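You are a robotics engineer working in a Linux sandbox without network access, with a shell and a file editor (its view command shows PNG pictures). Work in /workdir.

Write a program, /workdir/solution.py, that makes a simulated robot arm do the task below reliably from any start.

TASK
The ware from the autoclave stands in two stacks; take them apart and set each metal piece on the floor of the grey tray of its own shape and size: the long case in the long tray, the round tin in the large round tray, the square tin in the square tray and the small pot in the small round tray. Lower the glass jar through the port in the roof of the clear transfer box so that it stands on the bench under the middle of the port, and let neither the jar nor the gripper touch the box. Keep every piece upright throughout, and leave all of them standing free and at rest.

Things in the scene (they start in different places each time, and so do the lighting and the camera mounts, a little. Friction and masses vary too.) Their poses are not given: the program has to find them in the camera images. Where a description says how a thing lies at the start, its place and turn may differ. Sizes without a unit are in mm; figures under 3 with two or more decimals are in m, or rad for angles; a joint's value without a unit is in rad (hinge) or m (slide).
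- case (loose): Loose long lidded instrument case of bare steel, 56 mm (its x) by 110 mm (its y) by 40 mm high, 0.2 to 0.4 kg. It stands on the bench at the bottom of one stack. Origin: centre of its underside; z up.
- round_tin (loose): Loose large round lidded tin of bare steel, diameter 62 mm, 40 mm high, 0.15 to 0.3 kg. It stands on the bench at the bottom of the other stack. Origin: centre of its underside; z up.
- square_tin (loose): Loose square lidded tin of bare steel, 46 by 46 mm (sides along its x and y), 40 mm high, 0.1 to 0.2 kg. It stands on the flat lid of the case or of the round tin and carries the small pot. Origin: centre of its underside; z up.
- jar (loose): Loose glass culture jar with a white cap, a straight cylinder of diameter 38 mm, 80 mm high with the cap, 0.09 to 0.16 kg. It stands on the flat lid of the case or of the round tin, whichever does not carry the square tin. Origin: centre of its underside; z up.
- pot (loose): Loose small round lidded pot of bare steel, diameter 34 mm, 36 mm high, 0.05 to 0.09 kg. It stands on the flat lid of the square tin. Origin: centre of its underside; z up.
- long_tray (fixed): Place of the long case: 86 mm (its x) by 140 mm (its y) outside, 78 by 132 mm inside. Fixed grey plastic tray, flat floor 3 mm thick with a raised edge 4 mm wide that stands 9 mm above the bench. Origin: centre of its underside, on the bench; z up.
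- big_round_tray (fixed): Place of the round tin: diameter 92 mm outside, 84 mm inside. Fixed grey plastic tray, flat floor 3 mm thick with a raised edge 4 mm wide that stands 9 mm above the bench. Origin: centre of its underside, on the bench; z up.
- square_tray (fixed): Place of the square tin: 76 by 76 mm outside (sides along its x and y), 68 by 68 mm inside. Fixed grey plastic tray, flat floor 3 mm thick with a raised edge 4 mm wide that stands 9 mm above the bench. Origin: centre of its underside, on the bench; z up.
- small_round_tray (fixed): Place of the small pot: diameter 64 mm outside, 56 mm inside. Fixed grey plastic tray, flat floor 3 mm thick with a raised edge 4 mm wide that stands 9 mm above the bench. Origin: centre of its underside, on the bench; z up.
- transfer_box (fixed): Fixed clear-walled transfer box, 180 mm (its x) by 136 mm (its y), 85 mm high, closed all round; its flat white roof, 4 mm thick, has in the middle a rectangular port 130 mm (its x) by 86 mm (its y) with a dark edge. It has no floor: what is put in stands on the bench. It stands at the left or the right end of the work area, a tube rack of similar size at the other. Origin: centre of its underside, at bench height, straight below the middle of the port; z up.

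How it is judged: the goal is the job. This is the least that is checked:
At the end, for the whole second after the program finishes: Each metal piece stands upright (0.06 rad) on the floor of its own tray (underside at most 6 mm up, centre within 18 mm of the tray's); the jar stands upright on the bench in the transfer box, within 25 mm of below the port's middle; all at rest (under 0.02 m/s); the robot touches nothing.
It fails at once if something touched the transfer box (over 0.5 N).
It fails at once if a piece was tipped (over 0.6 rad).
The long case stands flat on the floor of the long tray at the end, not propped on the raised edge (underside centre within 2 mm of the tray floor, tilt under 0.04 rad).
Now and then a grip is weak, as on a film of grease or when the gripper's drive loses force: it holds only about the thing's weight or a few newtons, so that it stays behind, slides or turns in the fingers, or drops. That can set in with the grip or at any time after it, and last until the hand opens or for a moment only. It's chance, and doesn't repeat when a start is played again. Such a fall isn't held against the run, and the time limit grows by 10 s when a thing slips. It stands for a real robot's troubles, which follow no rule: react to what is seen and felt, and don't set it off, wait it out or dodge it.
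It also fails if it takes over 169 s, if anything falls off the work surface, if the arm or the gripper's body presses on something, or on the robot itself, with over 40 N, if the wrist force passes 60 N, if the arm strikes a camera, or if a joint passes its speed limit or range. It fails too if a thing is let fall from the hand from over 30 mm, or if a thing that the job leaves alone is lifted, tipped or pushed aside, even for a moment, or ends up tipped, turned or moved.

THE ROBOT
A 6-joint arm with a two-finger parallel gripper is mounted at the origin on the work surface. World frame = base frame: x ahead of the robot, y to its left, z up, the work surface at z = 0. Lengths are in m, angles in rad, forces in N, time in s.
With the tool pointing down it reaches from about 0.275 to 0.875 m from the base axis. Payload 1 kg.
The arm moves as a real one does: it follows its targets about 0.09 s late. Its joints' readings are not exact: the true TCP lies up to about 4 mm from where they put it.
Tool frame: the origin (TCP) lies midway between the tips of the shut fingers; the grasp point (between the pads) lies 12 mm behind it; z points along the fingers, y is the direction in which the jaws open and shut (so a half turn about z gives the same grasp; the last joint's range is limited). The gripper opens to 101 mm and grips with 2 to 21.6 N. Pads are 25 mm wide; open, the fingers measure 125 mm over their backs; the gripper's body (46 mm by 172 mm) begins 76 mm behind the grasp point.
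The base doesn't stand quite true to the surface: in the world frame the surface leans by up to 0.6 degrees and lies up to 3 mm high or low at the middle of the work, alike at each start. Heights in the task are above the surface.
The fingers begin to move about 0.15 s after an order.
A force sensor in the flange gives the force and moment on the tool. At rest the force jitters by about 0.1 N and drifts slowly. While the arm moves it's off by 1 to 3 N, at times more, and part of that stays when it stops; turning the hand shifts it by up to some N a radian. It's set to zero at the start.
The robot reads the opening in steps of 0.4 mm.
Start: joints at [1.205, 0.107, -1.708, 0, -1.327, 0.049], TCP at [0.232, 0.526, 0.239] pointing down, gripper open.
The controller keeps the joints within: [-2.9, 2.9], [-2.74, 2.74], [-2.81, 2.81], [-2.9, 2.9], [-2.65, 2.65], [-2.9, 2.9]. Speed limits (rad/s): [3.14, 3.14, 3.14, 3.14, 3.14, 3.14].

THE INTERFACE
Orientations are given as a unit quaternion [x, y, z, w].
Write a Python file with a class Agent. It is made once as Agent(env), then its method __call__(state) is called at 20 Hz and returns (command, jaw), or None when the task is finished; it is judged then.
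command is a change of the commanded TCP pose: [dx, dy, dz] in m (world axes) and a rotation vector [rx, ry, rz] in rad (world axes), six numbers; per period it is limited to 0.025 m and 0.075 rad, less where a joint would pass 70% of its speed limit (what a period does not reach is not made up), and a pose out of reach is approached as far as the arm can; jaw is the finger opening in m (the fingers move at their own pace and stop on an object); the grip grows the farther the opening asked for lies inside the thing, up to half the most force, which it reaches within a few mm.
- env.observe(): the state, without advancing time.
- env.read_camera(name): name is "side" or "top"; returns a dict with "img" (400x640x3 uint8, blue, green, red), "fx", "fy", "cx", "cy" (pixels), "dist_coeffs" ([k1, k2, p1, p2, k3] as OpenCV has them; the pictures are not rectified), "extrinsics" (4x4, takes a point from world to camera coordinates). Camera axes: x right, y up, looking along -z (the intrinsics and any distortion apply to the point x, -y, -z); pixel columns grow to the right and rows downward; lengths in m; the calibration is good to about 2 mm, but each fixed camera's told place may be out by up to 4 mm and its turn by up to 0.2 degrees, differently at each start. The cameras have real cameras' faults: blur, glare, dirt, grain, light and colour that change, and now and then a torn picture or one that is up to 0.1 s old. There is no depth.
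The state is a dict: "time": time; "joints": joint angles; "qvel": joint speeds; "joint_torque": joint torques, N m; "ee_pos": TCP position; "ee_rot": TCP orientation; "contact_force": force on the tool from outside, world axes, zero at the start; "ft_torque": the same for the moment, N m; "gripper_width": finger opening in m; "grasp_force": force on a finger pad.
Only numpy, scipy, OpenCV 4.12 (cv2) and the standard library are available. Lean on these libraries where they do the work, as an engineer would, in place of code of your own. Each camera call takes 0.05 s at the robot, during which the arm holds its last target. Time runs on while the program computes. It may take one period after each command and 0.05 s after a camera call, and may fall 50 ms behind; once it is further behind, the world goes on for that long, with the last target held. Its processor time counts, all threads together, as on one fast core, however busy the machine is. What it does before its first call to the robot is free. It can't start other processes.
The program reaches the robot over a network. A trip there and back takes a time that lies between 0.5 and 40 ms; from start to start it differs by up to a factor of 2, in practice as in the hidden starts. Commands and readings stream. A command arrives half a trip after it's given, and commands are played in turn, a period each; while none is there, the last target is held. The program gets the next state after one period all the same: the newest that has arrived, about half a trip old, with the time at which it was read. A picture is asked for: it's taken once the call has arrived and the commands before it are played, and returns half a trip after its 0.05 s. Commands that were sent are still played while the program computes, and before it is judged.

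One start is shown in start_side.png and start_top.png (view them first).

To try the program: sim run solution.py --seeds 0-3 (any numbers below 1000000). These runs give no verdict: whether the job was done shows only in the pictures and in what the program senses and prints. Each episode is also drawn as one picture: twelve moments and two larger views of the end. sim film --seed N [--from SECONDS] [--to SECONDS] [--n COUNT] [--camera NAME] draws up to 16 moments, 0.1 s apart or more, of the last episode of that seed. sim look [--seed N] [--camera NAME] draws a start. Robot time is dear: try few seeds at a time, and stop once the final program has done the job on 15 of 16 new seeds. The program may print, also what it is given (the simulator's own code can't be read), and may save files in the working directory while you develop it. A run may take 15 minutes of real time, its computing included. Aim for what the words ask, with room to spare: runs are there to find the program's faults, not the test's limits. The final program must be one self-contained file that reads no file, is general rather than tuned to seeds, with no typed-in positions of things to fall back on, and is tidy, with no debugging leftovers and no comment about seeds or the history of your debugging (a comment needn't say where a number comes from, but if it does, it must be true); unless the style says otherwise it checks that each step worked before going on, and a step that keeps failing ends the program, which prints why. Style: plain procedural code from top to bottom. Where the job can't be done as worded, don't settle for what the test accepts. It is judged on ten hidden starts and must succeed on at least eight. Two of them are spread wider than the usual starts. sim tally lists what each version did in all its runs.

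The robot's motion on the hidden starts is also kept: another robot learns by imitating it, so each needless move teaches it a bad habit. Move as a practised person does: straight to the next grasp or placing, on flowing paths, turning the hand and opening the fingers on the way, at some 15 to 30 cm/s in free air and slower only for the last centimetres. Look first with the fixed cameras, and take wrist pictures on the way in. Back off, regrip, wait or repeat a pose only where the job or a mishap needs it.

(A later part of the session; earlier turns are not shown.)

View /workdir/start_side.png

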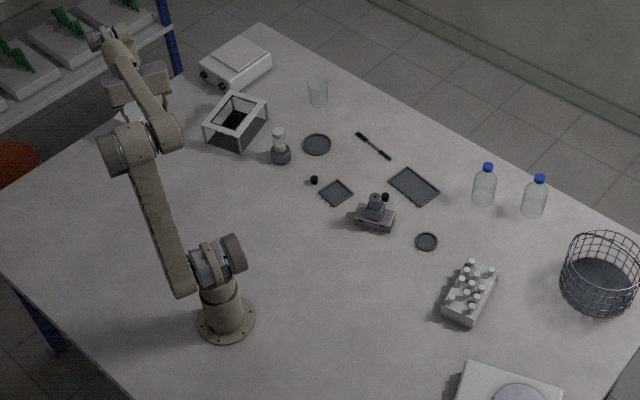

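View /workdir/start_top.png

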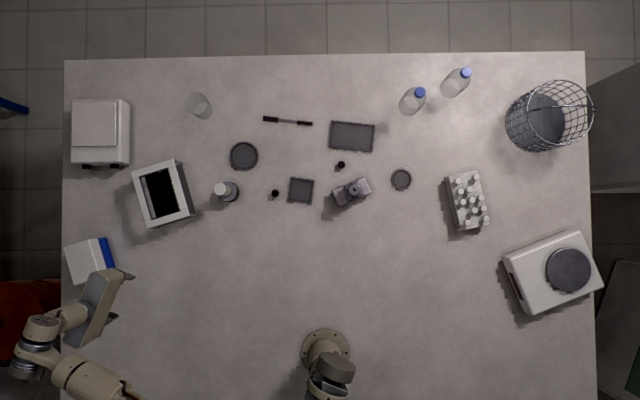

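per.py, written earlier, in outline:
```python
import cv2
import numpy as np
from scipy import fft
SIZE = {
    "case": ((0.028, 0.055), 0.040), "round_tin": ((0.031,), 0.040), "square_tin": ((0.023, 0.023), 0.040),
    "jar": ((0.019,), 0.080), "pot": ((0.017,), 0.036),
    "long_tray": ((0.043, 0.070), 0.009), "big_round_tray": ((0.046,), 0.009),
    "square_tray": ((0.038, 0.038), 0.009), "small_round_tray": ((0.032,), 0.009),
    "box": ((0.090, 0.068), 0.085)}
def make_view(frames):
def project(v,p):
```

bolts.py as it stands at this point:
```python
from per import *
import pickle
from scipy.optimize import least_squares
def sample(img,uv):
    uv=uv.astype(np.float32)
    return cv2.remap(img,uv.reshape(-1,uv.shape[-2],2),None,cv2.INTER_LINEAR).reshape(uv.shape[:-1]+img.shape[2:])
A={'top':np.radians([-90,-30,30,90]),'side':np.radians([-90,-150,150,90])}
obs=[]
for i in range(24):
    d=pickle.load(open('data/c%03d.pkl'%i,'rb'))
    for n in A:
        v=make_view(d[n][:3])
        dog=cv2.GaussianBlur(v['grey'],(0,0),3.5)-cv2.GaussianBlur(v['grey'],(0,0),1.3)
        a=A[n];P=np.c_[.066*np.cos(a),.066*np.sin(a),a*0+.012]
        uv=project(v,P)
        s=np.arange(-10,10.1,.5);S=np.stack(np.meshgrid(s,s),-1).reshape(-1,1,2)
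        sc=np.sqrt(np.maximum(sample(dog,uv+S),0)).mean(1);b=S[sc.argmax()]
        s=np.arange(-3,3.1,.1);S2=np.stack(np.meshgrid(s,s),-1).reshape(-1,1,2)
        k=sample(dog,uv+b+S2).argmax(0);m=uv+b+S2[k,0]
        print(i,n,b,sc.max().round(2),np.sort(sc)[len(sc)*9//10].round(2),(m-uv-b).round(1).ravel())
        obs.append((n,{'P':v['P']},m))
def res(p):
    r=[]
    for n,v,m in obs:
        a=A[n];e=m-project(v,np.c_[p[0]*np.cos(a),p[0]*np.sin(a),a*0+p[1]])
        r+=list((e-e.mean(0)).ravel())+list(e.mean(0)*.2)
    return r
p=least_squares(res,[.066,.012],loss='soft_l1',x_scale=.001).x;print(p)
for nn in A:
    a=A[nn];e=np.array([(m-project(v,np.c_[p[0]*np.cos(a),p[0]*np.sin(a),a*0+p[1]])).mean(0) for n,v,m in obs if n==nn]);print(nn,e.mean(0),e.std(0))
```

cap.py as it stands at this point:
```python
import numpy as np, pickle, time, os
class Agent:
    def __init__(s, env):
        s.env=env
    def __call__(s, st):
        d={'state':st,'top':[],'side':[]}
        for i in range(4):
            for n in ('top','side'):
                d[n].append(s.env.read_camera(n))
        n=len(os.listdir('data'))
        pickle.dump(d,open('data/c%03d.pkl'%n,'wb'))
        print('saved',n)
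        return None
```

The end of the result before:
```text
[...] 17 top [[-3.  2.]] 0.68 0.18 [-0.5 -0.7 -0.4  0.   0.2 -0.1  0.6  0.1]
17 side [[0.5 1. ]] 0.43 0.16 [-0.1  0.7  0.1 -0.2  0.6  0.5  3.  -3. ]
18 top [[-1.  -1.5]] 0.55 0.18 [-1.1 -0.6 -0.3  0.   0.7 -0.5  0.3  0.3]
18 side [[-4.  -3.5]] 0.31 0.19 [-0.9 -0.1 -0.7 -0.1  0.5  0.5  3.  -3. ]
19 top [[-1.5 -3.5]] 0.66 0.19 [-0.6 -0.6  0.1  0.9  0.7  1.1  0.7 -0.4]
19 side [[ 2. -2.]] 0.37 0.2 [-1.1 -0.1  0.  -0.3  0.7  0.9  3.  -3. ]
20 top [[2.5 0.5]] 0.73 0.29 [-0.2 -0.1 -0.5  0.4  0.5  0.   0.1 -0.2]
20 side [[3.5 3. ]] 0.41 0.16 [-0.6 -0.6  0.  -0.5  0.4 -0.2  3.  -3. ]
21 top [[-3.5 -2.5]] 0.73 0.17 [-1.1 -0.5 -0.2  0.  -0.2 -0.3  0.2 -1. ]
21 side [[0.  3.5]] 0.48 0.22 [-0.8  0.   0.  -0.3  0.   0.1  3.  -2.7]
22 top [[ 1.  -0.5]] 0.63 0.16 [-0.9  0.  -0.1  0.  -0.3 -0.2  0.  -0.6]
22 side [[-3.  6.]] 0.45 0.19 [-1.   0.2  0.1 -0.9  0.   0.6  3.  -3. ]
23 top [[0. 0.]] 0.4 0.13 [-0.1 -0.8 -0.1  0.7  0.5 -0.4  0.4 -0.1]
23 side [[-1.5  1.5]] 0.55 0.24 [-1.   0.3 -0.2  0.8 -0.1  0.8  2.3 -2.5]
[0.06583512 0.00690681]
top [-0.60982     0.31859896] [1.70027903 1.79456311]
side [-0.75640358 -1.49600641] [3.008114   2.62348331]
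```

```bash
cd /workdir; sed -i 's/\[-90,-150,150,90\]/[-90,-150,150,-30]/' bolts.py; python3 bolts.py | tail -12
```

```text
19 side [[ 2. -2.]] 0.5 0.18 [-1.1 -0.1  0.  -0.3  0.7  0.9 -0.9  0.4]
20 top [[2.5 0.5]] 0.73 0.29 [-0.2 -0.1 -0.5  0.4  0.5  0.   0.1 -0.2]
20 side [[3.5 3. ]] 0.54 0.16 [-0.6 -0.6  0.  -0.5  0.4 -0.2 -0.2  0.5]
21 top [[-3.5 -2.5]] 0.73 0.17 [-1.1 -0.5 -0.2  0.  -0.2 -0.3  0.2 -1. ]
21 side [[-0.5  3.5]] 0.63 0.17 [-0.3  0.   0.5 -0.3  0.5  0.1 -0.5  0.7]
22 top [[ 1.  -0.5]] 0.63 0.16 [-0.9  0.  -0.1  0.  -0.3 -0.2  0.  -0.6]
22 side [[-3.5  6. ]] 0.61 0.18 [-0.5  0.2  0.6 -0.9  0.5  0.6 -0.2  0. ]
23 top [[0. 0.]] 0.4 0.13 [-0.1 -0.8 -0.1  0.7  0.5 -0.4  0.4 -0.1]
23 side [[-2.5  2. ]] 0.64 0.17 [ 0.  -0.2  0.8  0.3  0.9  0.3  0.   0.2]
[0.06539587 0.00868481]
top [-0.62069333 -0.18786705] [1.70586655 1.79676047]
side [-1.21295921  0.14820608] [2.85690404 2.66193749]
```

```bash
cd /workdir; cat > per.py <<'E'
import cv2
import numpy as np
from scipy import fft
cv2.setNumThreads(1)

# ---------------------------------------------------------------- the things
# name: (half sizes, or radius alone; height). A pose is [x, y, z of the underside, yaw].
SIZE = {
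    "case": ((0.028, 0.055), 0.040),
    "round_tin": ((0.031,), 0.040),
    "square_tin": ((0.023, 0.023), 0.040),
    "jar": ((0.019,), 0.080),
    "pot": ((0.017,), 0.036),
    "long_tray": ((0.043, 0.070), 0.009),
    "big_round_tray": ((0.046,), 0.009),
    "square_tray": ((0.038, 0.038), 0.009),
    "small_round_tray": ((0.032,), 0.009),
    "box": ((0.090, 0.068), 0.085),
}
TRAYS = ("long_tray", "big_round_tray", "square_tray", "small_round_tray")
PORT = (0.065, 0.043)
BOLT_ANGLES = {"top": (-90, -30, 30, 90), "side": (-90, -150, 150, -30)}
BOLT_RADIUS, BOLT_HEIGHT = 0.0655, 0.009
ZOOM = 2
CELL, MAP_CORNER, MAP_SHAPE = 0.003, (0.10, -0.72), (256, 480)


def turn(yaw):
    c, s = np.cos(yaw), np.sin(yaw)
    return np.array([[c, -s, 0], [s, c, 0], [0, 0, 1]])


def period(name):
    half = SIZE[name][0]
    return 0.0 if len(half) == 1 else np.pi / 2 if half[0] == half[1] else np.pi


def distance_to(half, pose, points):
    """Signed distance in the plane from points to a round or rectangular footprint."""
    local = (points[..., :2] - pose[:2]) @ turn(pose[3])[:2, :2]
    if len(half) == 1:
        return np.linalg.norm(local, axis=-1) - half[0]
    over = np.abs(local) - half
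    return np.linalg.norm(np.maximum(over, 0), axis=-1) + np.minimum(over.max(axis=-1), 0)


def outline(half, step=0.004):
    if len(half) == 1:
        a = np.linspace(0, 2 * np.pi, int(2 * np.pi * half[0] / step), endpoint=False)
        normals = np.c_[np.cos(a), np.sin(a), 0 * a]
        return normals * half[0], normals
    points, normals = [], []
    for side in range(4):
        out, along = half[side % 2], half[1 - side % 2] - 0.003
        s = np.linspace(-along, along, int(2 * along / step) + 1)
        axes = turn(side * np.pi / 2).T
        points.append(out * axes[0] + s[:, None] * axes[1])
        normals.append(np.tile(axes[0], (len(s), 1)))
    return np.vstack(points), np.vstack(normals)

OUTLINE = {name: outline(half) for name, (half, _) in SIZE.items()}
OUTLINE["port"] = outline(PORT)

def project(view, points):
    q = points @ view["P"][:, :3].T + view["P"][:, 3]
    return q[..., :2] / q[..., 2:]


def sample(image, pixels):
    return cv2.remap(image, pixels.astype(np.float32), None, cv2.INTER_LINEAR)


def grid(reach, step):
    s = np.arange(-reach, reach + step / 2, step)
    return np.stack(np.meshgrid(s, s), -1).reshape(-1, 2)


def make_view(frames):
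    f = frames[0]
    image = np.sort([x["img"] for x in frames], axis=0)[len(frames) // 2].astype(np.float32)
    lens = np.array([[f["fx"], 0, f["cx"]], [0, f["fy"], f["cy"]], [0, 0, 1]])
    ideal = np.diag([ZOOM, ZOOM, 1.0]) @ lens
    size = (image.shape[1] * ZOOM, image.shape[0] * ZOOM)
    maps = cv2.initUndistortRectifyMap(lens, np.array(f["dist_coeffs"], float), None, ideal, size, cv2.CV_32FC1)
    grey = cv2.remap(np.log(image.mean(axis=2) + 10), *maps, cv2.INTER_CUBIC, borderMode=cv2.BORDER_REPLICATE)
    logs = np.log(image + 10)
    yellow = cv2.remap((logs[..., 1] + logs[..., 2]) / 2 - logs[..., 0], *maps, cv2.INTER_LINEAR)
    smooth = cv2.GaussianBlur(grey, (0, 0), 1.0)
    gx, gy = (cv2.Sobel(smooth, cv2.CV_32F, dx, 1 - dx, scale=ZOOM / 8) for dx in (1, 0))
    norm = cv2.magnitude(gx, gy) + 0.05
    pose = np.diag([1, -1, -1, 1.0]) @ f["extrinsics"]
    return {"P": ideal @ pose[:3], "eye": np.linalg.inv(pose)[:3, 3], "grey": grey, "yellow": yellow,
            "slope": cv2.merge([gx / norm, gy / norm]),
            "spot": cv2.GaussianBlur(grey, (0, 0), 3.5) - smooth,
            "col": cv2.remap(image, *maps, cv2.INTER_CUBIC), "K": ideal, "E": pose}


def align_on_bolts(view, camera):
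    a = np.radians(BOLT_ANGLES[camera])
    bolts = project(view, np.c_[BOLT_RADIUS * np.cos(a), BOLT_RADIUS * np.sin(a), 0 * a + BOLT_HEIGHT])
    shifts = grid(10, 0.25)
    score = np.sqrt(np.maximum(sample(view["spot"], bolts + shifts[:, None]), 0)).mean(axis=1)
    if score.max() > 0.3:
        view["P"][:2] += np.outer(shifts[score.argmax()], view["P"][2])


def edges(name, pose, eye):
    """Points on the edges seen from the eye, their directions, and whether inside is darker."""
    half, height = SIZE[name]
    rot, up = turn(pose[3]), np.array([0, 0, 1.0])
    points, normals = (a @ rot.T for a in OUTLINE[name])
    points = points + pose[:3]
    along = np.c_[-normals[:, 1], normals[:, 0], normals[:, 2]]
    facing = ((eye - points) * normals).sum(axis=1) > 0
    if name in TRAYS:
        return points + np.outer(~facing, up) * height, along, np.ones(len(points), bool)
    parts = [(points + up * height, along, False), (points[facing], along[facing], name == "box")]
    if name == "box":
        port, out = (a @ rot.T for a in OUTLINE["port"])
        parts.append((port + pose[:3] + up * height, np.c_[-out[:, 1], out[:, 0], out[:, 2]], True))
    else:
        sight = (eye - pose[:3]) * [1, 1, 0]
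        across = np.array([-sight[1], sight[0], 0]) / np.linalg.norm(sight)
        if len(half) == 1:
            feet = np.outer([1, -1], across) * half[0]
        else:
            feet = np.array([[1, 1, 0], [1, -1, 0], [-1, 1, 0], [-1, -1, 0]]) * [*half, 0] @ rot.T
            feet = feet[[np.argmax(feet @ across), np.argmin(feet @ across)]]
        count = int(height * np.linalg.norm(sight) / np.linalg.norm(eye - pose[:3]) / 0.004)
        rise = np.outer((np.arange(count) + 0.5) / max(count, 1), up * height)
        posts = (pose[:3] + feet[:, None] + rise).reshape(-1, 3)
        parts.append((posts, np.tile(up, (len(posts), 1)), False))
    return (np.vstack([p[0] for p in parts]), np.vstack([p[1] for p in parts]),
            np.concatenate([np.full(len(p[0]), p[2]) for p in parts]))


def hidden(points, eye, others):
    mask = np.zeros(len(points), bool)
    ray = (eye - points) / (eye[2] - points[:, 2:])
    for name, pose in others.items():
        half, height = SIZE[name]
        if name in TRAYS or np.linalg.norm(points[0, :2] - pose[:2]) > 0.35:
            continue
        rise = pose[2] + np.linspace(0.002, height, 6)[:, None] - points[:, 2]
        inside = distance_to(half, pose, points + rise[..., None] * ray) < 0.002
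        mask |= (inside & (rise > 0.001)).any(axis=0)
    return mask


def match(views, name, pose, shifts, others):
    """Edge evidence for the thing at the pose plus each shift, and the number of edge points."""
    total, count = np.zeros(len(shifts)), 0
    for view in views:
        points, along, dark = edges(name, pose, view["eye"])
        keep = ~hidden(points, view["eye"], others)
        if not keep.any():
            continue
        points, along, dark = points[keep], along[keep], dark[keep]
        pixels = project(view, points)
        t = project(view, points + 0.001 * along) - pixels
        t = (t / np.linalg.norm(t, axis=1, keepdims=True)).astype(np.float32)
        middle = points.mean(axis=0)
        moved = project(view, middle + np.c_[shifts, np.zeros(len(shifts))]) - project(view, middle)
        slope = sample(view["slope"], pixels + moved[:, None])
        outward = slope[..., 1] * t[:, 0] - slope[..., 0] * t[:, 1]
        lengthwise = np.abs(slope[..., 0] * t[:, 0] + slope[..., 1] * t[:, 1])
        total += (np.where(dark, outward, np.abs(outward)) - lengthwise).sum(axis=1)
        count += len(points)
        if name == "pot":
            dot = project(view, pose[:3] + [0, 0, SIZE[name][1]]) + moved[:, None]
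            spot = np.maximum(sample(view["spot"], dot)[:, 0], 0)
            total += 15 * spot / (spot + 0.15)
        if name == "jar":
            ring = project(view, pose[:3] + [0, 0, 0.02] + np.vstack([np.zeros(3), 2.2 * OUTLINE[name][0][::3]]))
            yellow = sample(view["yellow"], ring + moved[:, None])
            tint = np.maximum(yellow[:, 0] - np.median(yellow[:, 1:], axis=1), 0)
            total += 15 * tint / (tint + 0.1) * (np.linalg.norm(view["eye"][:2] - pose[:2]) > 0.6*view["eye"][2])
    return total, count


def refine(views, name, pose, others, reach=0.006, swing=0.1, fine=True):
    stages = [(reach, 0.0015, swing, 0.1)] + [(0.0015, 0.0005, 0.06, 0.02)] * fine
    for reach, step, swing, yaw_step in stages:
        shifts, best = grid(reach, step), (-np.inf,)
        for yaw in np.arange(-swing, swing + yaw_step / 2, yaw_step) if period(name) else [0]:
            total, count = match(views, name, pose + [0, 0, 0, yaw], shifts, others)
            if total.max() > best[0]:
                best = total.max(), count, pose + [*shifts[total.argmax()], 0, yaw]
        pose = best[2]
    return pose, best[0], best[1]


def plan_view(view, image, z):
    to_pixels = view["P"] @ np.array([[0, CELL, MAP_CORNER[0]], [CELL, 0, MAP_CORNER[1]], [0, 0, z], [0, 0, 1]])
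    return cv2.warpPerspective(image, to_pixels, MAP_SHAPE[::-1], flags=cv2.INTER_LINEAR | cv2.WARP_INVERSE_MAP,
                               borderMode=cv2.BORDER_REPLICATE)


def make_templates(name):
    points, normals = OUTLINE["port" if name == "box" else name]
    order = 1 if name in TRAYS or name == "box" else 2
    templates = []
    for yaw in np.arange(0, period(name) or 0.01, np.pi / 24):
        cells = np.rint(points @ turn(yaw).T / CELL).astype(int)
        image = np.zeros(MAP_SHAPE, np.complex64)
        image[cells[:, 0], cells[:, 1]] = ((normals[:, 0] + 1j * normals[:, 1]) * np.exp(1j * yaw)) ** order
        templates.append((yaw, np.conj(fft.fft2(image)) / len(points)))
    return order, templates

TEMPLATES = {name: make_templates(name) for name in SIZE}
MAP_POINTS = np.moveaxis(np.indices(MAP_SHAPE), 0, -1) * CELL + MAP_CORNER
RADIUS = np.linalg.norm(MAP_POINTS, axis=-1)
IN_REACH = (RADIUS > 0.24) & (RADIUS < 0.88) & (MAP_POINTS[..., 0] > 0.16) & (np.abs(MAP_POINTS[..., 1]) < 0.64)& (MAP_POINTS[..., 0] < 0.82)


def candidates(views, name, z, count, where=IN_REACH):
    order, templates = TEMPLATES[name]
    field = 0
    for view in views:
        plan = cv2.GaussianBlur(plan_view(view, view["grey"], z + SIZE[name][1]), (0, 0), 0.6)
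        slope = (cv2.Sobel(plan, cv2.CV_32F, 0, 1) + 1j * cv2.Sobel(plan, cv2.CV_32F, 1, 0)) / 8
        size = np.abs(slope) + 1e-6
        field = field + (slope / size) ** order * (size / (size + 0.03))
    spectrum = fft.fft2(field)
    scores = np.array([fft.ifft2(spectrum * template).real for _, template in templates])
    best, found = scores.max(axis=0) * where, []
    for _ in range(count):
        i, j = np.unravel_index(best.argmax(), MAP_SHAPE)
        found.append(np.array([*MAP_POINTS[i, j], z, templates[scores[:, i, j].argmax()][0]]))
        cv2.circle(best, (int(j), int(i)), 5, 0, -1)
    return found


def free_of(things, margin):
    where = IN_REACH.copy()
    for name, pose in things.items():
        where &= distance_to(SIZE[name][0], pose, MAP_POINTS) > margin
    return where


def find(views, name, z, others, where, count=4):
    fits = [refine(views, name, pose, others, fine=False) for pose in candidates(views, name, z, count, where)]
    fits.sort(key=lambda f: -f[1])
    DBG.append((name, [round(f[1]/f[2],2) for f in fits]))
    return refine(views, name, fits[0][0], others, reach=0.0015, swing=0)
DBG=[]

def fit_stack(views, base, upper, pose, others, fine):
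    """Fit base and what it carries near the pose; returns evidence and poses."""
    stack, z = {base: pose}, SIZE[base][1]
    for name in upper:
        stack[name] = np.array([*pose[:2], z, 0])
        z += SIZE[name][1]
    total = 0
    for name in reversed(stack):
        rest = {**others, **{k: p for k, p in stack.items() if k != name}}
        stack[name], score, count = refine(views, name, stack[name], rest, reach=0.009,
                                           swing=0.8 if name == "square_tin" else 0.1, fine=fine)
        total += score - 0.15 * count
    return total, stack


def survey(views):
    scene = {}
    for name in ("box",) + TRAYS:
        scene[name], score, count = find(views, name, 0, scene, free_of(scene, 0.025))
    where = free_of(scene, 0.02)
    options = {}
    for base in ("case", "round_tin"):
        seeds = candidates(views, base, 0, 4, where)
        for upper in (("jar",), ("square_tin", "pot")):
            options[base, upper[0]] = sorted((fit_stack(views, base, upper, p, scene, False) for p in seeds), key=lambda f: -f[0])
            DBG.append((base, upper[0], [round(f[0]) for f in options[base, upper[0]]]))
    pairs = [(a[0] + b[0], {**a[1], **b[1]}) for x, y in (("jar", "square_tin"), ("square_tin", "jar"))
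             for a in options["case", x] for b in options["round_tin", y]
             if distance_to(SIZE["case"][0], a[1]["case"], b[1]["round_tin"]) > 0.025]
    scene.update(max(pairs, key=lambda p: p[0])[1])
    for name in scene:
        rest = {k: p for k, p in scene.items() if k != name}
        scene[name], score, count = refine(views, name, scene[name], rest, reach=0.003, swing=0.8 if name == "square_tin" else 0)
        DBG.append((name, round(score / count, 2)))
    return scene
E
cat > tp.py <<'E'
from per import *
import per,pickle,time,sys,glob
np.set_printoptions(precision=1,suppress=True,linewidth=200,legacy='1.25')
def crop(v,scene,names,c,S=110,k=2):
    q=project(v,c);p=cv2.getRectSubPix(v['col'],(S,S),tuple(q));p=cv2.resize(p,None,fx=k,fy=k,interpolation=cv2.INTER_CUBIC)
    p=np.clip(p*210/np.percentile(p,90),0,255).astype(np.uint8)
    for n in scene:
        pts,_,_=edges(n,scene[n],v['eye']);pts=pts[~hidden(pts,v['eye'],{a:b for a,b in scene.items() if a!=n})]
        for u in (project(v,pts)-q+S/2)*k-.5:
            cv2.circle(p,(int(round(u[0])),int(round(u[1]))),0,{'square_tin':(0,0,255),'pot':(0,255,0),'jar':(255,0,0)}.get(n,(255,0,255)),2)
    return p
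rows=[];out={}
for i in range(int(sys.argv[1]),int(sys.argv[2])):
    d=pickle.load(open('data/c%03d.pkl'%i,'rb'));per.DBG.clear();t=time.process_time()
    vs=[]
    for n in('top','side'):
        v=make_view(d[n][:3]);align_on_bolts(v,n);vs.append(v)
    t1=time.process_time()
    s=survey(vs);print(i,round(t1-t,2),round(time.process_time()-t,2),per.DBG);out[i]=s
    rows.append(np.hstack([crop(v,s,None,s[b][:3]+[0,0,.055]) for b in('case','round_tin') for v in vs]))
pickle.dump(out,open('scenes.pkl','wb'))
for k in range(len(rows)//12):
    r=rows[12*k:12*k+12]
    cv2.imwrite('z%d.png'%(k+1),np.hstack([np.vstack(r[:6]),np.vstack(r[6:])]))
E
OMP_NUM_THREADS=1 python3 tp.py 0 24
```

View /workdir/z1.png

```text
0 0.53 1.66 [('box', [0.47, 0.28, 0.23, 0.18]), ('long_tray', [0.7, 0.34, 0.33, 0.32]), ('big_round_tray', [0.67, 0.29, 0.27, 0.24]), ('square_tray', [0.67, 0.23, 0.22, 0.21]), ('small_round_tray', [0.71, 0.28, 0.09, 0.03]), ('case', 'jar', [124, 94, 61, 21]), ('case', 'square_tin', [120, 84, 68, 20]), ('round_tin', 'jar', [59, 51, 50, 24]), ('round_tin', 'square_tin', [104, 88, 57, 33]), ('box', 0.58), ('long_tray', 0.73), ('big_round_tray', 0.67), ('square_tray', 0.7), ('small_round_tray', 0.72), ('case', 0.55), ('jar', 0.42), ('round_tin', 0.54), ('square_tin', 0.37), ('pot', 0.52)]
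1 0.25 1.67 [('box', [0.41, 0.26, 0.22, 0.13]), ('long_tray', [0.75, 0.36, 0.34, 0.19]), ('big_round_tray', [0.75, 0.21, 0.19, 0.13]), ('square_tray', [0.68, 0.18, 0.17, 0.15]), ('small_round_tray', [0.79, 0.36, 0.13, 0.09]), ('case', 'jar', [99, 68, 25, 1]), ('case', 'square_tin', [87, 56, 31, 0]), ('round_tin', 'jar', [65, 43, 21, 21]), ('round_tin', 'square_tin', [108, 72, 37, 19]), ('box', 0.45), ('long_tray', 0.76), ('big_round_tray', 0.75), ('square_tray', 0.76), ('small_round_tray', 0.79), ('case', 0.46), ('jar', 0.48), ('round_tin', 0.69), ('square_tin', 0.38), ('pot', 0.54)]
2 0.24 1.56 [('box', [0.52, 0.28, 0.21, 0.07]), ('long_tray', [0.73, 0.33, 0.28, 0.25]), ('big_round_tray', [0.78, 0.31, 0.18, 0.15]), ('square_tray', [0.72, 0.24, 0.22, 0.19]), ('small_round_tray', [0.79, 0.39, 0.16, 0.04]), ('case', 'jar', [67, 22, 1, -16]), ('case', 'square_tin', [121, 22, 3, -4]), ('round_tin', 'jar', [100, 15, 9, 6]), ('round_tin', 'square_tin', [82, 16, 13, 10]), ('box', 0.53), ('long_tray', 0.78), ('big_round_tray', 0.78), ('square_tray', 0.74), ('small_round_tray', 0.8), ('case', 0.37), ('square_tin', 0.41), ('pot', 0.6), ('round_tin', 0.59), ('jar', 0.51)]
3 0.23 1.5 [('box', [0.64, 0.37, 0.37, 0.31]), ('long_tray', [0.68, 0.27, 0.18, 0.08]), ('big_round_tray', [0.76, 0.27, 0.17, 0.01]), ('square_tray', [0.69, 0.2, 0.07, 0.07]), ('small_round_tray', [0.73, 0.1, 0.07, 0.06]), ('case', 'jar', [81, 32, -10, -18]), ('case', 'square_tin', [128, 24, -11, -12]), ('round_tin', 'jar', [78, 39, 17, 7]), ('round_tin', 'square_tin', [89, 67, 16, 15]), ('box', 0.64), ('long_tray', 0.73), ('big_round_tray', 0.76), ('square_tray', 0.7), ('small_round_tray', 0.74), ('case', 0.47), ('square_tin', 0.37), ('pot', 0.66), ('round_tin', 0.49), ('jar', 0.55)]
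4 0.25 1.37 [('box', [0.48, 0.32, 0.24, 0.2]), ('long_tray', [0.75, 0.41, 0.27, 0.17]), ('big_round_tray', [0.78, 0.27, 0.19, 0.1]), ('square_tray', [0.75, 0.23, 0.1, 0.05]), ('small_round_tray', [0.77, 0.34, 0.22, 0.06]), ('case', 'jar', [78, 38, -16, -23]), ('case', 'square_tin', [147, 46, -19, -27]), ('round_tin', 'jar', [90, 61, 24, 4]), ('round_tin', 'square_tin', [95, 70, 36, 23]), ('box', 0.48), ('long_tray', 0.78), ('big_round_tray', 0.78), ('square_tray', 0.77), ('small_round_tray', 0.77), ('case', 0.45), ('square_tin', 0.47), ('pot', 0.65), ('round_tin', 0.56), ('jar', 0.45)]
5 0.24 1.51 [('box', [0.48, 0.26, 0.2, 0.1]), ('long_tray', [0.72, 0.35, 0.31, 0.24]), ('big_round_tray', [0.79, 0.29, 0.28, 0.17]), ('square_tray', [0.73, 0.28, 0.2, 0.18]), ('small_round_tray', [0.78, 0.4, 0.03, -0.07]), ('case', 'jar', [92, 68, 28, -12]), ('case', 'square_tin', [153, 108, 46, -9]), ('round_tin', 'jar', [115, 91, 34, 28]), ('round_tin', 'square_tin', [96, 85, 80, 26]), ('box', 0.5), ('long_tray', 0.76), ('big_round_tray', 0.79), ('square_tray', 0.76), ('small_round_tray', 0.78), ('case', 0.5), ('square_tin', 0.4), ('pot', 0.68), ('round_tin', 0.64), ('jar', 0.61)]
6 0.32 1.83 [('box', [0.42, 0.27, 0.14, 0.01]), ('long_tray', [0.7, 0.29, 0.23, 0.2]), ('big_round_tray', [0.77, 0.22, 0.22, 0.12]), ('square_tray', [0.74, 0.21, 0.19, 0.16]), ('small_round_tray', [0.72, 0.4, 0.02, -0.06]), ('case', 'jar', [90, 58, 16, -10]), ('case', 'square_tin', [79, 51, 23, -4]), ('round_tin', 'jar', [69, 38, 23, 9]), ('round_tin', 'square_tin', [128, 35, 28, 26]), ('box', 0.42), ('long_tray', 0.71), ('big_round_tray', 0.78), ('square_tray', 0.75), ('small_round_tray', 0.72), ('case', 0.43), ('jar', 0.4), ('round_tin', 0.61), ('square_tin', 0.46), ('pot', 0.64)]
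7 0.31 1.75 [('box', [0.42, 0.23, 0.21, 0.1]), ('long_tray', [0.77, 0.31, 0.27, 0.25]), ('big_round_tray', [0.71, 0.26, 0.14, 0.13]), ('square_tray', [0.73, 0.2, 0.19, -0.08]), ('small_round_tray', [0.75, 0.32, 0.12, 0.09]), ('case', 'jar', [100, 50, 0, -2]), ('case', 'square_tin', [83, 51, -1, -17]), ('round_tin', 'jar', [20, 10, 2, -10]), ('round_tin', 'square_tin', [29, 14, 9, 4]), ('box', 0.52), ('long_tray', 0.78), ('big_round_tray', 0.72), ('square_tray', 0.74), ('small_round_tray', 0.75), ('case', 0.46), ('jar', 0.4), ('round_tin', 0.26), ('square_tin', 0.18), ('pot', 0.23)]
8 0.31 1.58 [('box', [0.42, 0.23, 0.1, -0.0]), ('long_tray', [0.71, 0.26, 0.23, 0.15]), ('big_round_tray', [0.79, 0.27, 0.16, 0.13]), ('square_tray', [0.78, 0.18, 0.17, 0.16]), ('small_round_tray', [0.78, 0.46, 0.11, 0.03]), ('case', 'jar', [132, 67, 36, 32]), ('case', 'square_tin', [106, 56, 52, 47]), ('round_tin', 'jar', [69, 34, 14, 5]), ('round_tin', 'square_tin', [121, 58, 37, 15]), ('box', 0.47), ('long_tray', 0.75), ('big_round_tray', 0.79), ('square_tray', 0.79), ('small_round_tray', 0.78), ('case', 0.59), ('jar', 0.47), ('round_tin', 0.67), ('square_tin', 0.33), ('pot', 0.71)]
9 0.41 1.68 [('box', [0.4, 0.28, 0.08, -0.03]), ('long_tray', [0.73, 0.3, 0.25, 0.23]), ('big_round_tray', [0.7, 0.29, 0.22, 0.18]), ('square_tray', [0.72, 0.2, 0.18, 0.15]), ('small_round_tray', [0.63, 0.33, 0.11, 0.05]), ('case', 'jar', [118, 30, 4, -1]), ('case', 'square_tin', [116, 46, 7, 6]), ('round_tin', 'jar', [63, 29, 13, 3]), ('round_tin', 'square_tin', [121, 66, 33, 8]), ('box', 0.41), ('long_tray', 0.73), ('big_round_tray', 0.7), ('square_tray', 0.72), ('small_round_tray', 0.73), ('case', 0.54), ('jar', 0.4), ('round_tin', 0.62), ('square_tin', 0.41), ('pot', 0.57)]
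10 0.23 1.44 [('box', [0.42, 0.3, 0.14, 0.08]), ('long_tray', [0.6, 0.3, 0.27, 0.27]), ('big_round_tray', [0.75, 0.29, 0.26, 0.21]), ('square_tray', [0.73, 0.26, 0.26, 0.23]), ('small_round_tray', [0.77, 0.36, 0.17, 0.01]), ('case', 'jar', [146, 112, 72, 28]), ('case', 'square_tin', [130, 87, 68, 36]), ('round_tin', 'jar', [73, 63, 35, -9]), ('round_tin', 'square_tin', [116, 52, 19, -2]), ('box', 0.49), ('long_tray', 0.69), ('big_round_tray', 0.75), ('square_tray', 0.76), ('small_round_tray', 0.77), ('case', 0.63), ('jar', 0.52), ('round_tin', 0.63), ('square_tin', 0.35), ('pot', 0.64)]
11 0.23 1.58 [('box', [0.39, 0.13, 0.13, 0.06]), ('long_tray', [0.76, 0.39, 0.28, 0.21]), ('big_round_tray', [0.79, 0.26, 0.18, 0.1]), ('square_tray', [0.77, 0.21, 0.1, 0.09]), ('small_round_tray', [0.79, 0.41, 0.11, 0.06]), ('case', 'jar', [114, 29, 24, -7]), ('case', 'square_tin', [117, 77, 38, -8]), ('round_tin', 'jar', [63, 50, 18, 0]), ('round_tin', 'square_tin', [119, 56, 34, 15]), ('box', 0.45), ('long_tray', 0.77), ('big_round_tray', 0.79), ('square_tray', 0.78), ('small_round_tray', 0.79), ('case', 0.5), ('jar', 0.47), ('round_tin', 0.61), ('square_tin', 0.41), ('pot', 0.6)]
12 0.25 1.74 [('box', [0.46, 0.29, 0.2, 0.07]), ('long_tray', [0.77, 0.31, 0.29, 0.26]), ('big_round_tray', [0.77, 0.27, 0.22, 0.2]), ('square_tray', [0.74, 0.21, 0.21, 0.13]), ('small_round_tray', [0.8, 0.26, 0.08, 0.07]), ('case', 'jar', [114, 27, 14, 3]), ('case', 'square_tin', [98, 30, 19, 5]), ('round_tin', 'jar', [22, 7, 2, 1]), ('round_tin', 'square_tin', [56, 11, 8, 6]), ('box', 0.48), ('long_tray', 0.79), ('big_round_tray', 0.77), ('square_tray', 0.76), ('small_round_tray', 0.8), ('case', 0.53), ('jar', 0.5), ('round_tin', 0.19), ('square_tin', 0.16), ('pot', 0.23)]
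13 0.3 1.94 [('box', [0.48, 0.25, 0.2, 0.1]), ('long_tray', [0.75, 0.32, 0.26, 0.17]), ('big_round_tray', [0.77, 0.28, 0.19, 0.14]), ('square_tray', [0.77, 0.23, 0.21, 0.2]), ('small_round_tray', [0.79, 0.37, 0.18, 0.15]), ('case', 'jar', [109, 72, 28, 19]), ('case', 'square_tin', [96, 68, 48, 26]), ('round_tin', 'jar', [60, 45, 25, 7]), ('round_tin', 'square_tin', [102, 39, 39, 5]), ('box', 0.54), ('long_tray', 0.77), ('big_round_tray', 0.77), ('square_tray', 0.77), ('small_round_tray', 0.8), ('case', 0.53), ('jar', 0.4), ('round_tin', 0.51), ('square_tin', 0.33), ('pot', 0.72)]
14 0.32 1.69 [('box', [0.4, 0.31, 0.23, 0.12]), ('long_tray', [0.77, 0.19, 0.18, 0.15]), ('big_round_tray', [0.75, 0.19, 0.16, 0.16]), ('square_tray', [0.64, 0.18, 0.1, 0.06]), ('small_round_tray', [0.74, 0.27, 0.17, 0.03]), ('case', 'jar', [92, 31, 28, 20]), ('case', 'square_tin', [140, 44, 33, 22]), ('round_tin', 'jar', [65, 20, 14, 8]), ('round_tin', 'square_tin', [44, 28, 24, 15]), ('box', 0.49), ('long_tray', 0.78), ('big_round_tray', 0.75), ('square_tray', 0.76), ('small_round_tray', 0.74), ('case', 0.49), ('square_tin', 0.44), ('pot', 0.61), ('round_tin', 0.48), ('jar', 0.32)]
15 0.28 1.81 [('box', [0.44, 0.19, 0.19, 0.02]), ('long_tray', [0.67, 0.3, 0.29, 0.25]), ('big_round_tray', [0.8, 0.32, 0.26, 0.18]), ('square_tray', [0.73, 0.19, 0.18, 0.18]), ('small_round_tray', [0.75, 0.31, 0.09, 0.02]), ('case', 'jar', [60, 18, -9, -19]), ('case', 'square_tin', [96, 35, -10, -18]), ('round_tin', 'jar', [95, 19, 6, 6]), ('round_tin', 'square_tin', [71, 55, 22, 3]), ('box', 0.45), ('long_tray', 0.72), ('big_round_tray', 0.8), ('square_tray', 0.77), ('small_round_tray', 0.75), ('case', 0.43), ('square_tin', 0.3), ('pot', 0.46), ('round_tin', 0.56), ('jar', 0.48)]
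16 0.32 1.56 [('box', [0.43, 0.36, 0.1, 0.09]), ('long_tray', [0.77, 0.38, 0.28, 0.27]), ('big_round_tray', [0.78, 0.23, 0.21, -0.01]), ('square_tray', [0.74, 0.18, 0.1, 0.07]), ('small_round_tray', [0.79, 0.19, 0.05, 0.03]), ('case', 'jar', [91, 49, 15, -17]), ('case', 'square_tin', [155, 70, 30, -25]), ('round_tin', 'jar', [89, 30, 16, 1]), ('round_tin', 'square_tin', [93, 65, 41, 12]), ('box', 0.48), ('long_tray', 0.78), ('big_round_tray', 0.79), ('square_tray', 0.74), ('small_round_tray', 0.79), ('case', 0.47), ('square_tin', 0.47), ('pot', 0.71), ('round_tin', 0.52), ('jar', 0.52)]
17 0.23 1.32 [('box', [0.5, 0.32, 0.25, 0.07]), ('long_tray', [0.74, 0.33, 0.32, 0.3]), ('big_round_tray', [0.8, 0.29, 0.27, 0.23]), ('square_tray', [0.78, 0.28, 0.24, 0.21]), ('small_round_tray', [0.79, 0.34, 0.22, 0.18]), ('case', 'jar', [126, 64, 60, 17]), ('case', 'square_tin', [95, 62, 58, 10]), ('round_tin', 'jar', [65, 44, 19, 14]), ('round_tin', 'square_tin', [115, 36, 25, 22]), ('box', 0.5), ('long_tray', 0.78), ('big_round_tray', 0.8), ('square_tray', 0.79), ('small_round_tray', 0.79), ('case', 0.56), ('jar', 0.45), ('round_tin', 0.61), ('square_tin', 0.41), ('pot', 0.66)]
18 0.31 1.7 [('box', [0.36, 0.22, 0.21, 0.1]), ('long_tray', [0.69, 0.32, 0.26, 0.26]), ('big_round_tray', [0.71, 0.24, 0.22, 0.13]), ('square_tray', [0.7, 0.24, 0.22, 0.13]), ('small_round_tray', [0.67, 0.03, -0.0, -0.03]), ('case', 'jar', [76, 15, -2, -16]), ('case', 'square_tin', [137, 16, -3, -20]), ('round_tin', 'jar', [72, 59, 32, -2]), ('round_tin', 'square_tin', [87, 62, 51, -8]), ('box', 0.41), ('long_tray', 0.7), ('big_round_tray', 0.71), ('square_tray', 0.71), ('small_round_tray', 0.67), ('case', 0.45), ('square_tin', 0.4), ('pot', 0.63), ('round_tin', 0.46), ('jar', 0.42)]
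19 0.26 1.37 [('box', [0.6, 0.31, 0.29, 0.28]), ('long_tray', [0.79, 0.29, 0.28, 0.23]), ('big_round_tray', [0.77, 0.27, 0.26, 0.17]), ('square_tray', [0.76, 0.24, 0.22, 0.19]), ('small_round_tray', [0.72, 0.43, 0.07, 0.03]), ('case', 'jar', [149, 69, 57, -2]), ('case', 'square_tin', [125, 74, 60, 2]), ('round_tin', 'jar', [70, 57, 23, 12]), ('round_tin', 'square_tin', [123, 39, 38, 28]), ('box', 0.61), ('long_tray', 0.82), ('big_round_tray', 0.78), ('square_tray', 0.8), ('small_round_tray', 0.73), ('case', 0.6), ('jar', 0.54), ('round_tin', 0.59), ('square_tin', 0.34), ('pot', 0.68)]
20 0.22 1.32 [('box', [0.41, 0.26, 0.1, 0.01]), ('long_tray', [0.74, 0.31, 0.31, 0.27]), ('big_round_tray', [0.8, 0.3, 0.2, 0.17]), ('square_tray', [0.78, 0.31, 0.23, 0.19]), ('small_round_tray', [0.83, 0.47, 0.18, 0.08]), ('case', 'jar', [145, 29, 23, 14]), ('case', 'square_tin', [121, 33, 29, 4]), ('round_tin', 'jar', [73, 43, 30, 10]), ('round_tin', 'square_tin', [116, 40, 28, 23]), ('box', 0.47), ('long_tray', 0.77), ('big_round_tray', 0.8), ('square_tray', 0.8), ('small_round_tray', 0.83), ('case', 0.59), ('jar', 0.56), ('round_tin', 0.63), ('square_tin', 0.4), ('pot', 0.6)]
21 0.35 1.54 [('box', [0.49, 0.26, 0.21, 0.15]), ('long_tray', [0.75, 0.25, 0.2, 0.19]), ('big_round_tray', [0.8, 0.24, 0.17, 0.15]), ('square_tray', [0.75, 0.19, 0.16, 0.13]), ('small_round_tray', [0.76, 0.35, 0.23, 0.03]), ('case', 'jar', [98, 64, 51, 31]), ('case', 'square_tin', [86, 71, 63, 52]), ('round_tin', 'jar', [63, 34, 26, 17]), ('round_tin', 'square_tin', [127, 43, 41, 36]), ('box', 0.5), ('long_tray', 0.79), ('big_round_tray', 0.8), ('square_tray', 0.77), ('small_round_tray', 0.76), ('case', 0.46), ('jar', 0.45), ('round_tin', 0.56), ('square_tin', 0.47), ('pot', 0.67)]
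22 0.23 1.45 [('box', [0.42, 0.32, 0.22, 0.17]), ('long_tray', [0.72, 0.3, 0.25, 0.21]), ('big_round_tray', [0.63, 0.28, 0.2, 0.17]), ('square_tray', [0.72, 0.22, 0.17, 0.16]), ('small_round_tray', [0.78, 0.18, 0.17, 0.05]), ('case', 'jar', [98, 69, 65, 27]), ('case', 'square_tin', [151, 106, 71, 40]), ('round_tin', 'jar', [89, 38, 27, 18]), ('round_tin', 'square_tin', [89, 74, 51, 37]), ('box', 0.51), ('long_tray', 0.74), ('big_round_tray', 0.76), ('square_tray', 0.73), ('small_round_tray', 0.78), ('case', 0.54), ('square_tin', 0.37), ('pot', 0.65), ('round_tin', 0.49), ('jar', 0.54)]
23 0.31 1.74 [('box', [0.48, 0.35, 0.16, 0.15]), ('long_tray', [0.78, 0.4, 0.45, 0.23]), ('big_round_tray', [0.74, 0.26, 0.13, 0.09]), ('square_tray', [0.67, 0.23, 0.23, 0.14]), ('small_round_tray', [0.8, 0.34, 0.13, 0.13]), ('case', 'jar', [118, 46, 41, 14]), ('case', 'square_tin', [105, 53, 44, 32]), ('round_tin', 'jar', [63, 59, 23, 20]), ('round_tin', 'square_tin', [139, 51, 39, 18]), ('box', 0.55), ('long_tray', 0.8), ('big_round_tray', 0.75), ('square_tray', 0.71), ('small_round_tray', 0.8), ('case', 0.46), ('jar', 0.62), ('round_tin', 0.58), ('square_tin', 0.47), ('pot', 0.8)]
```

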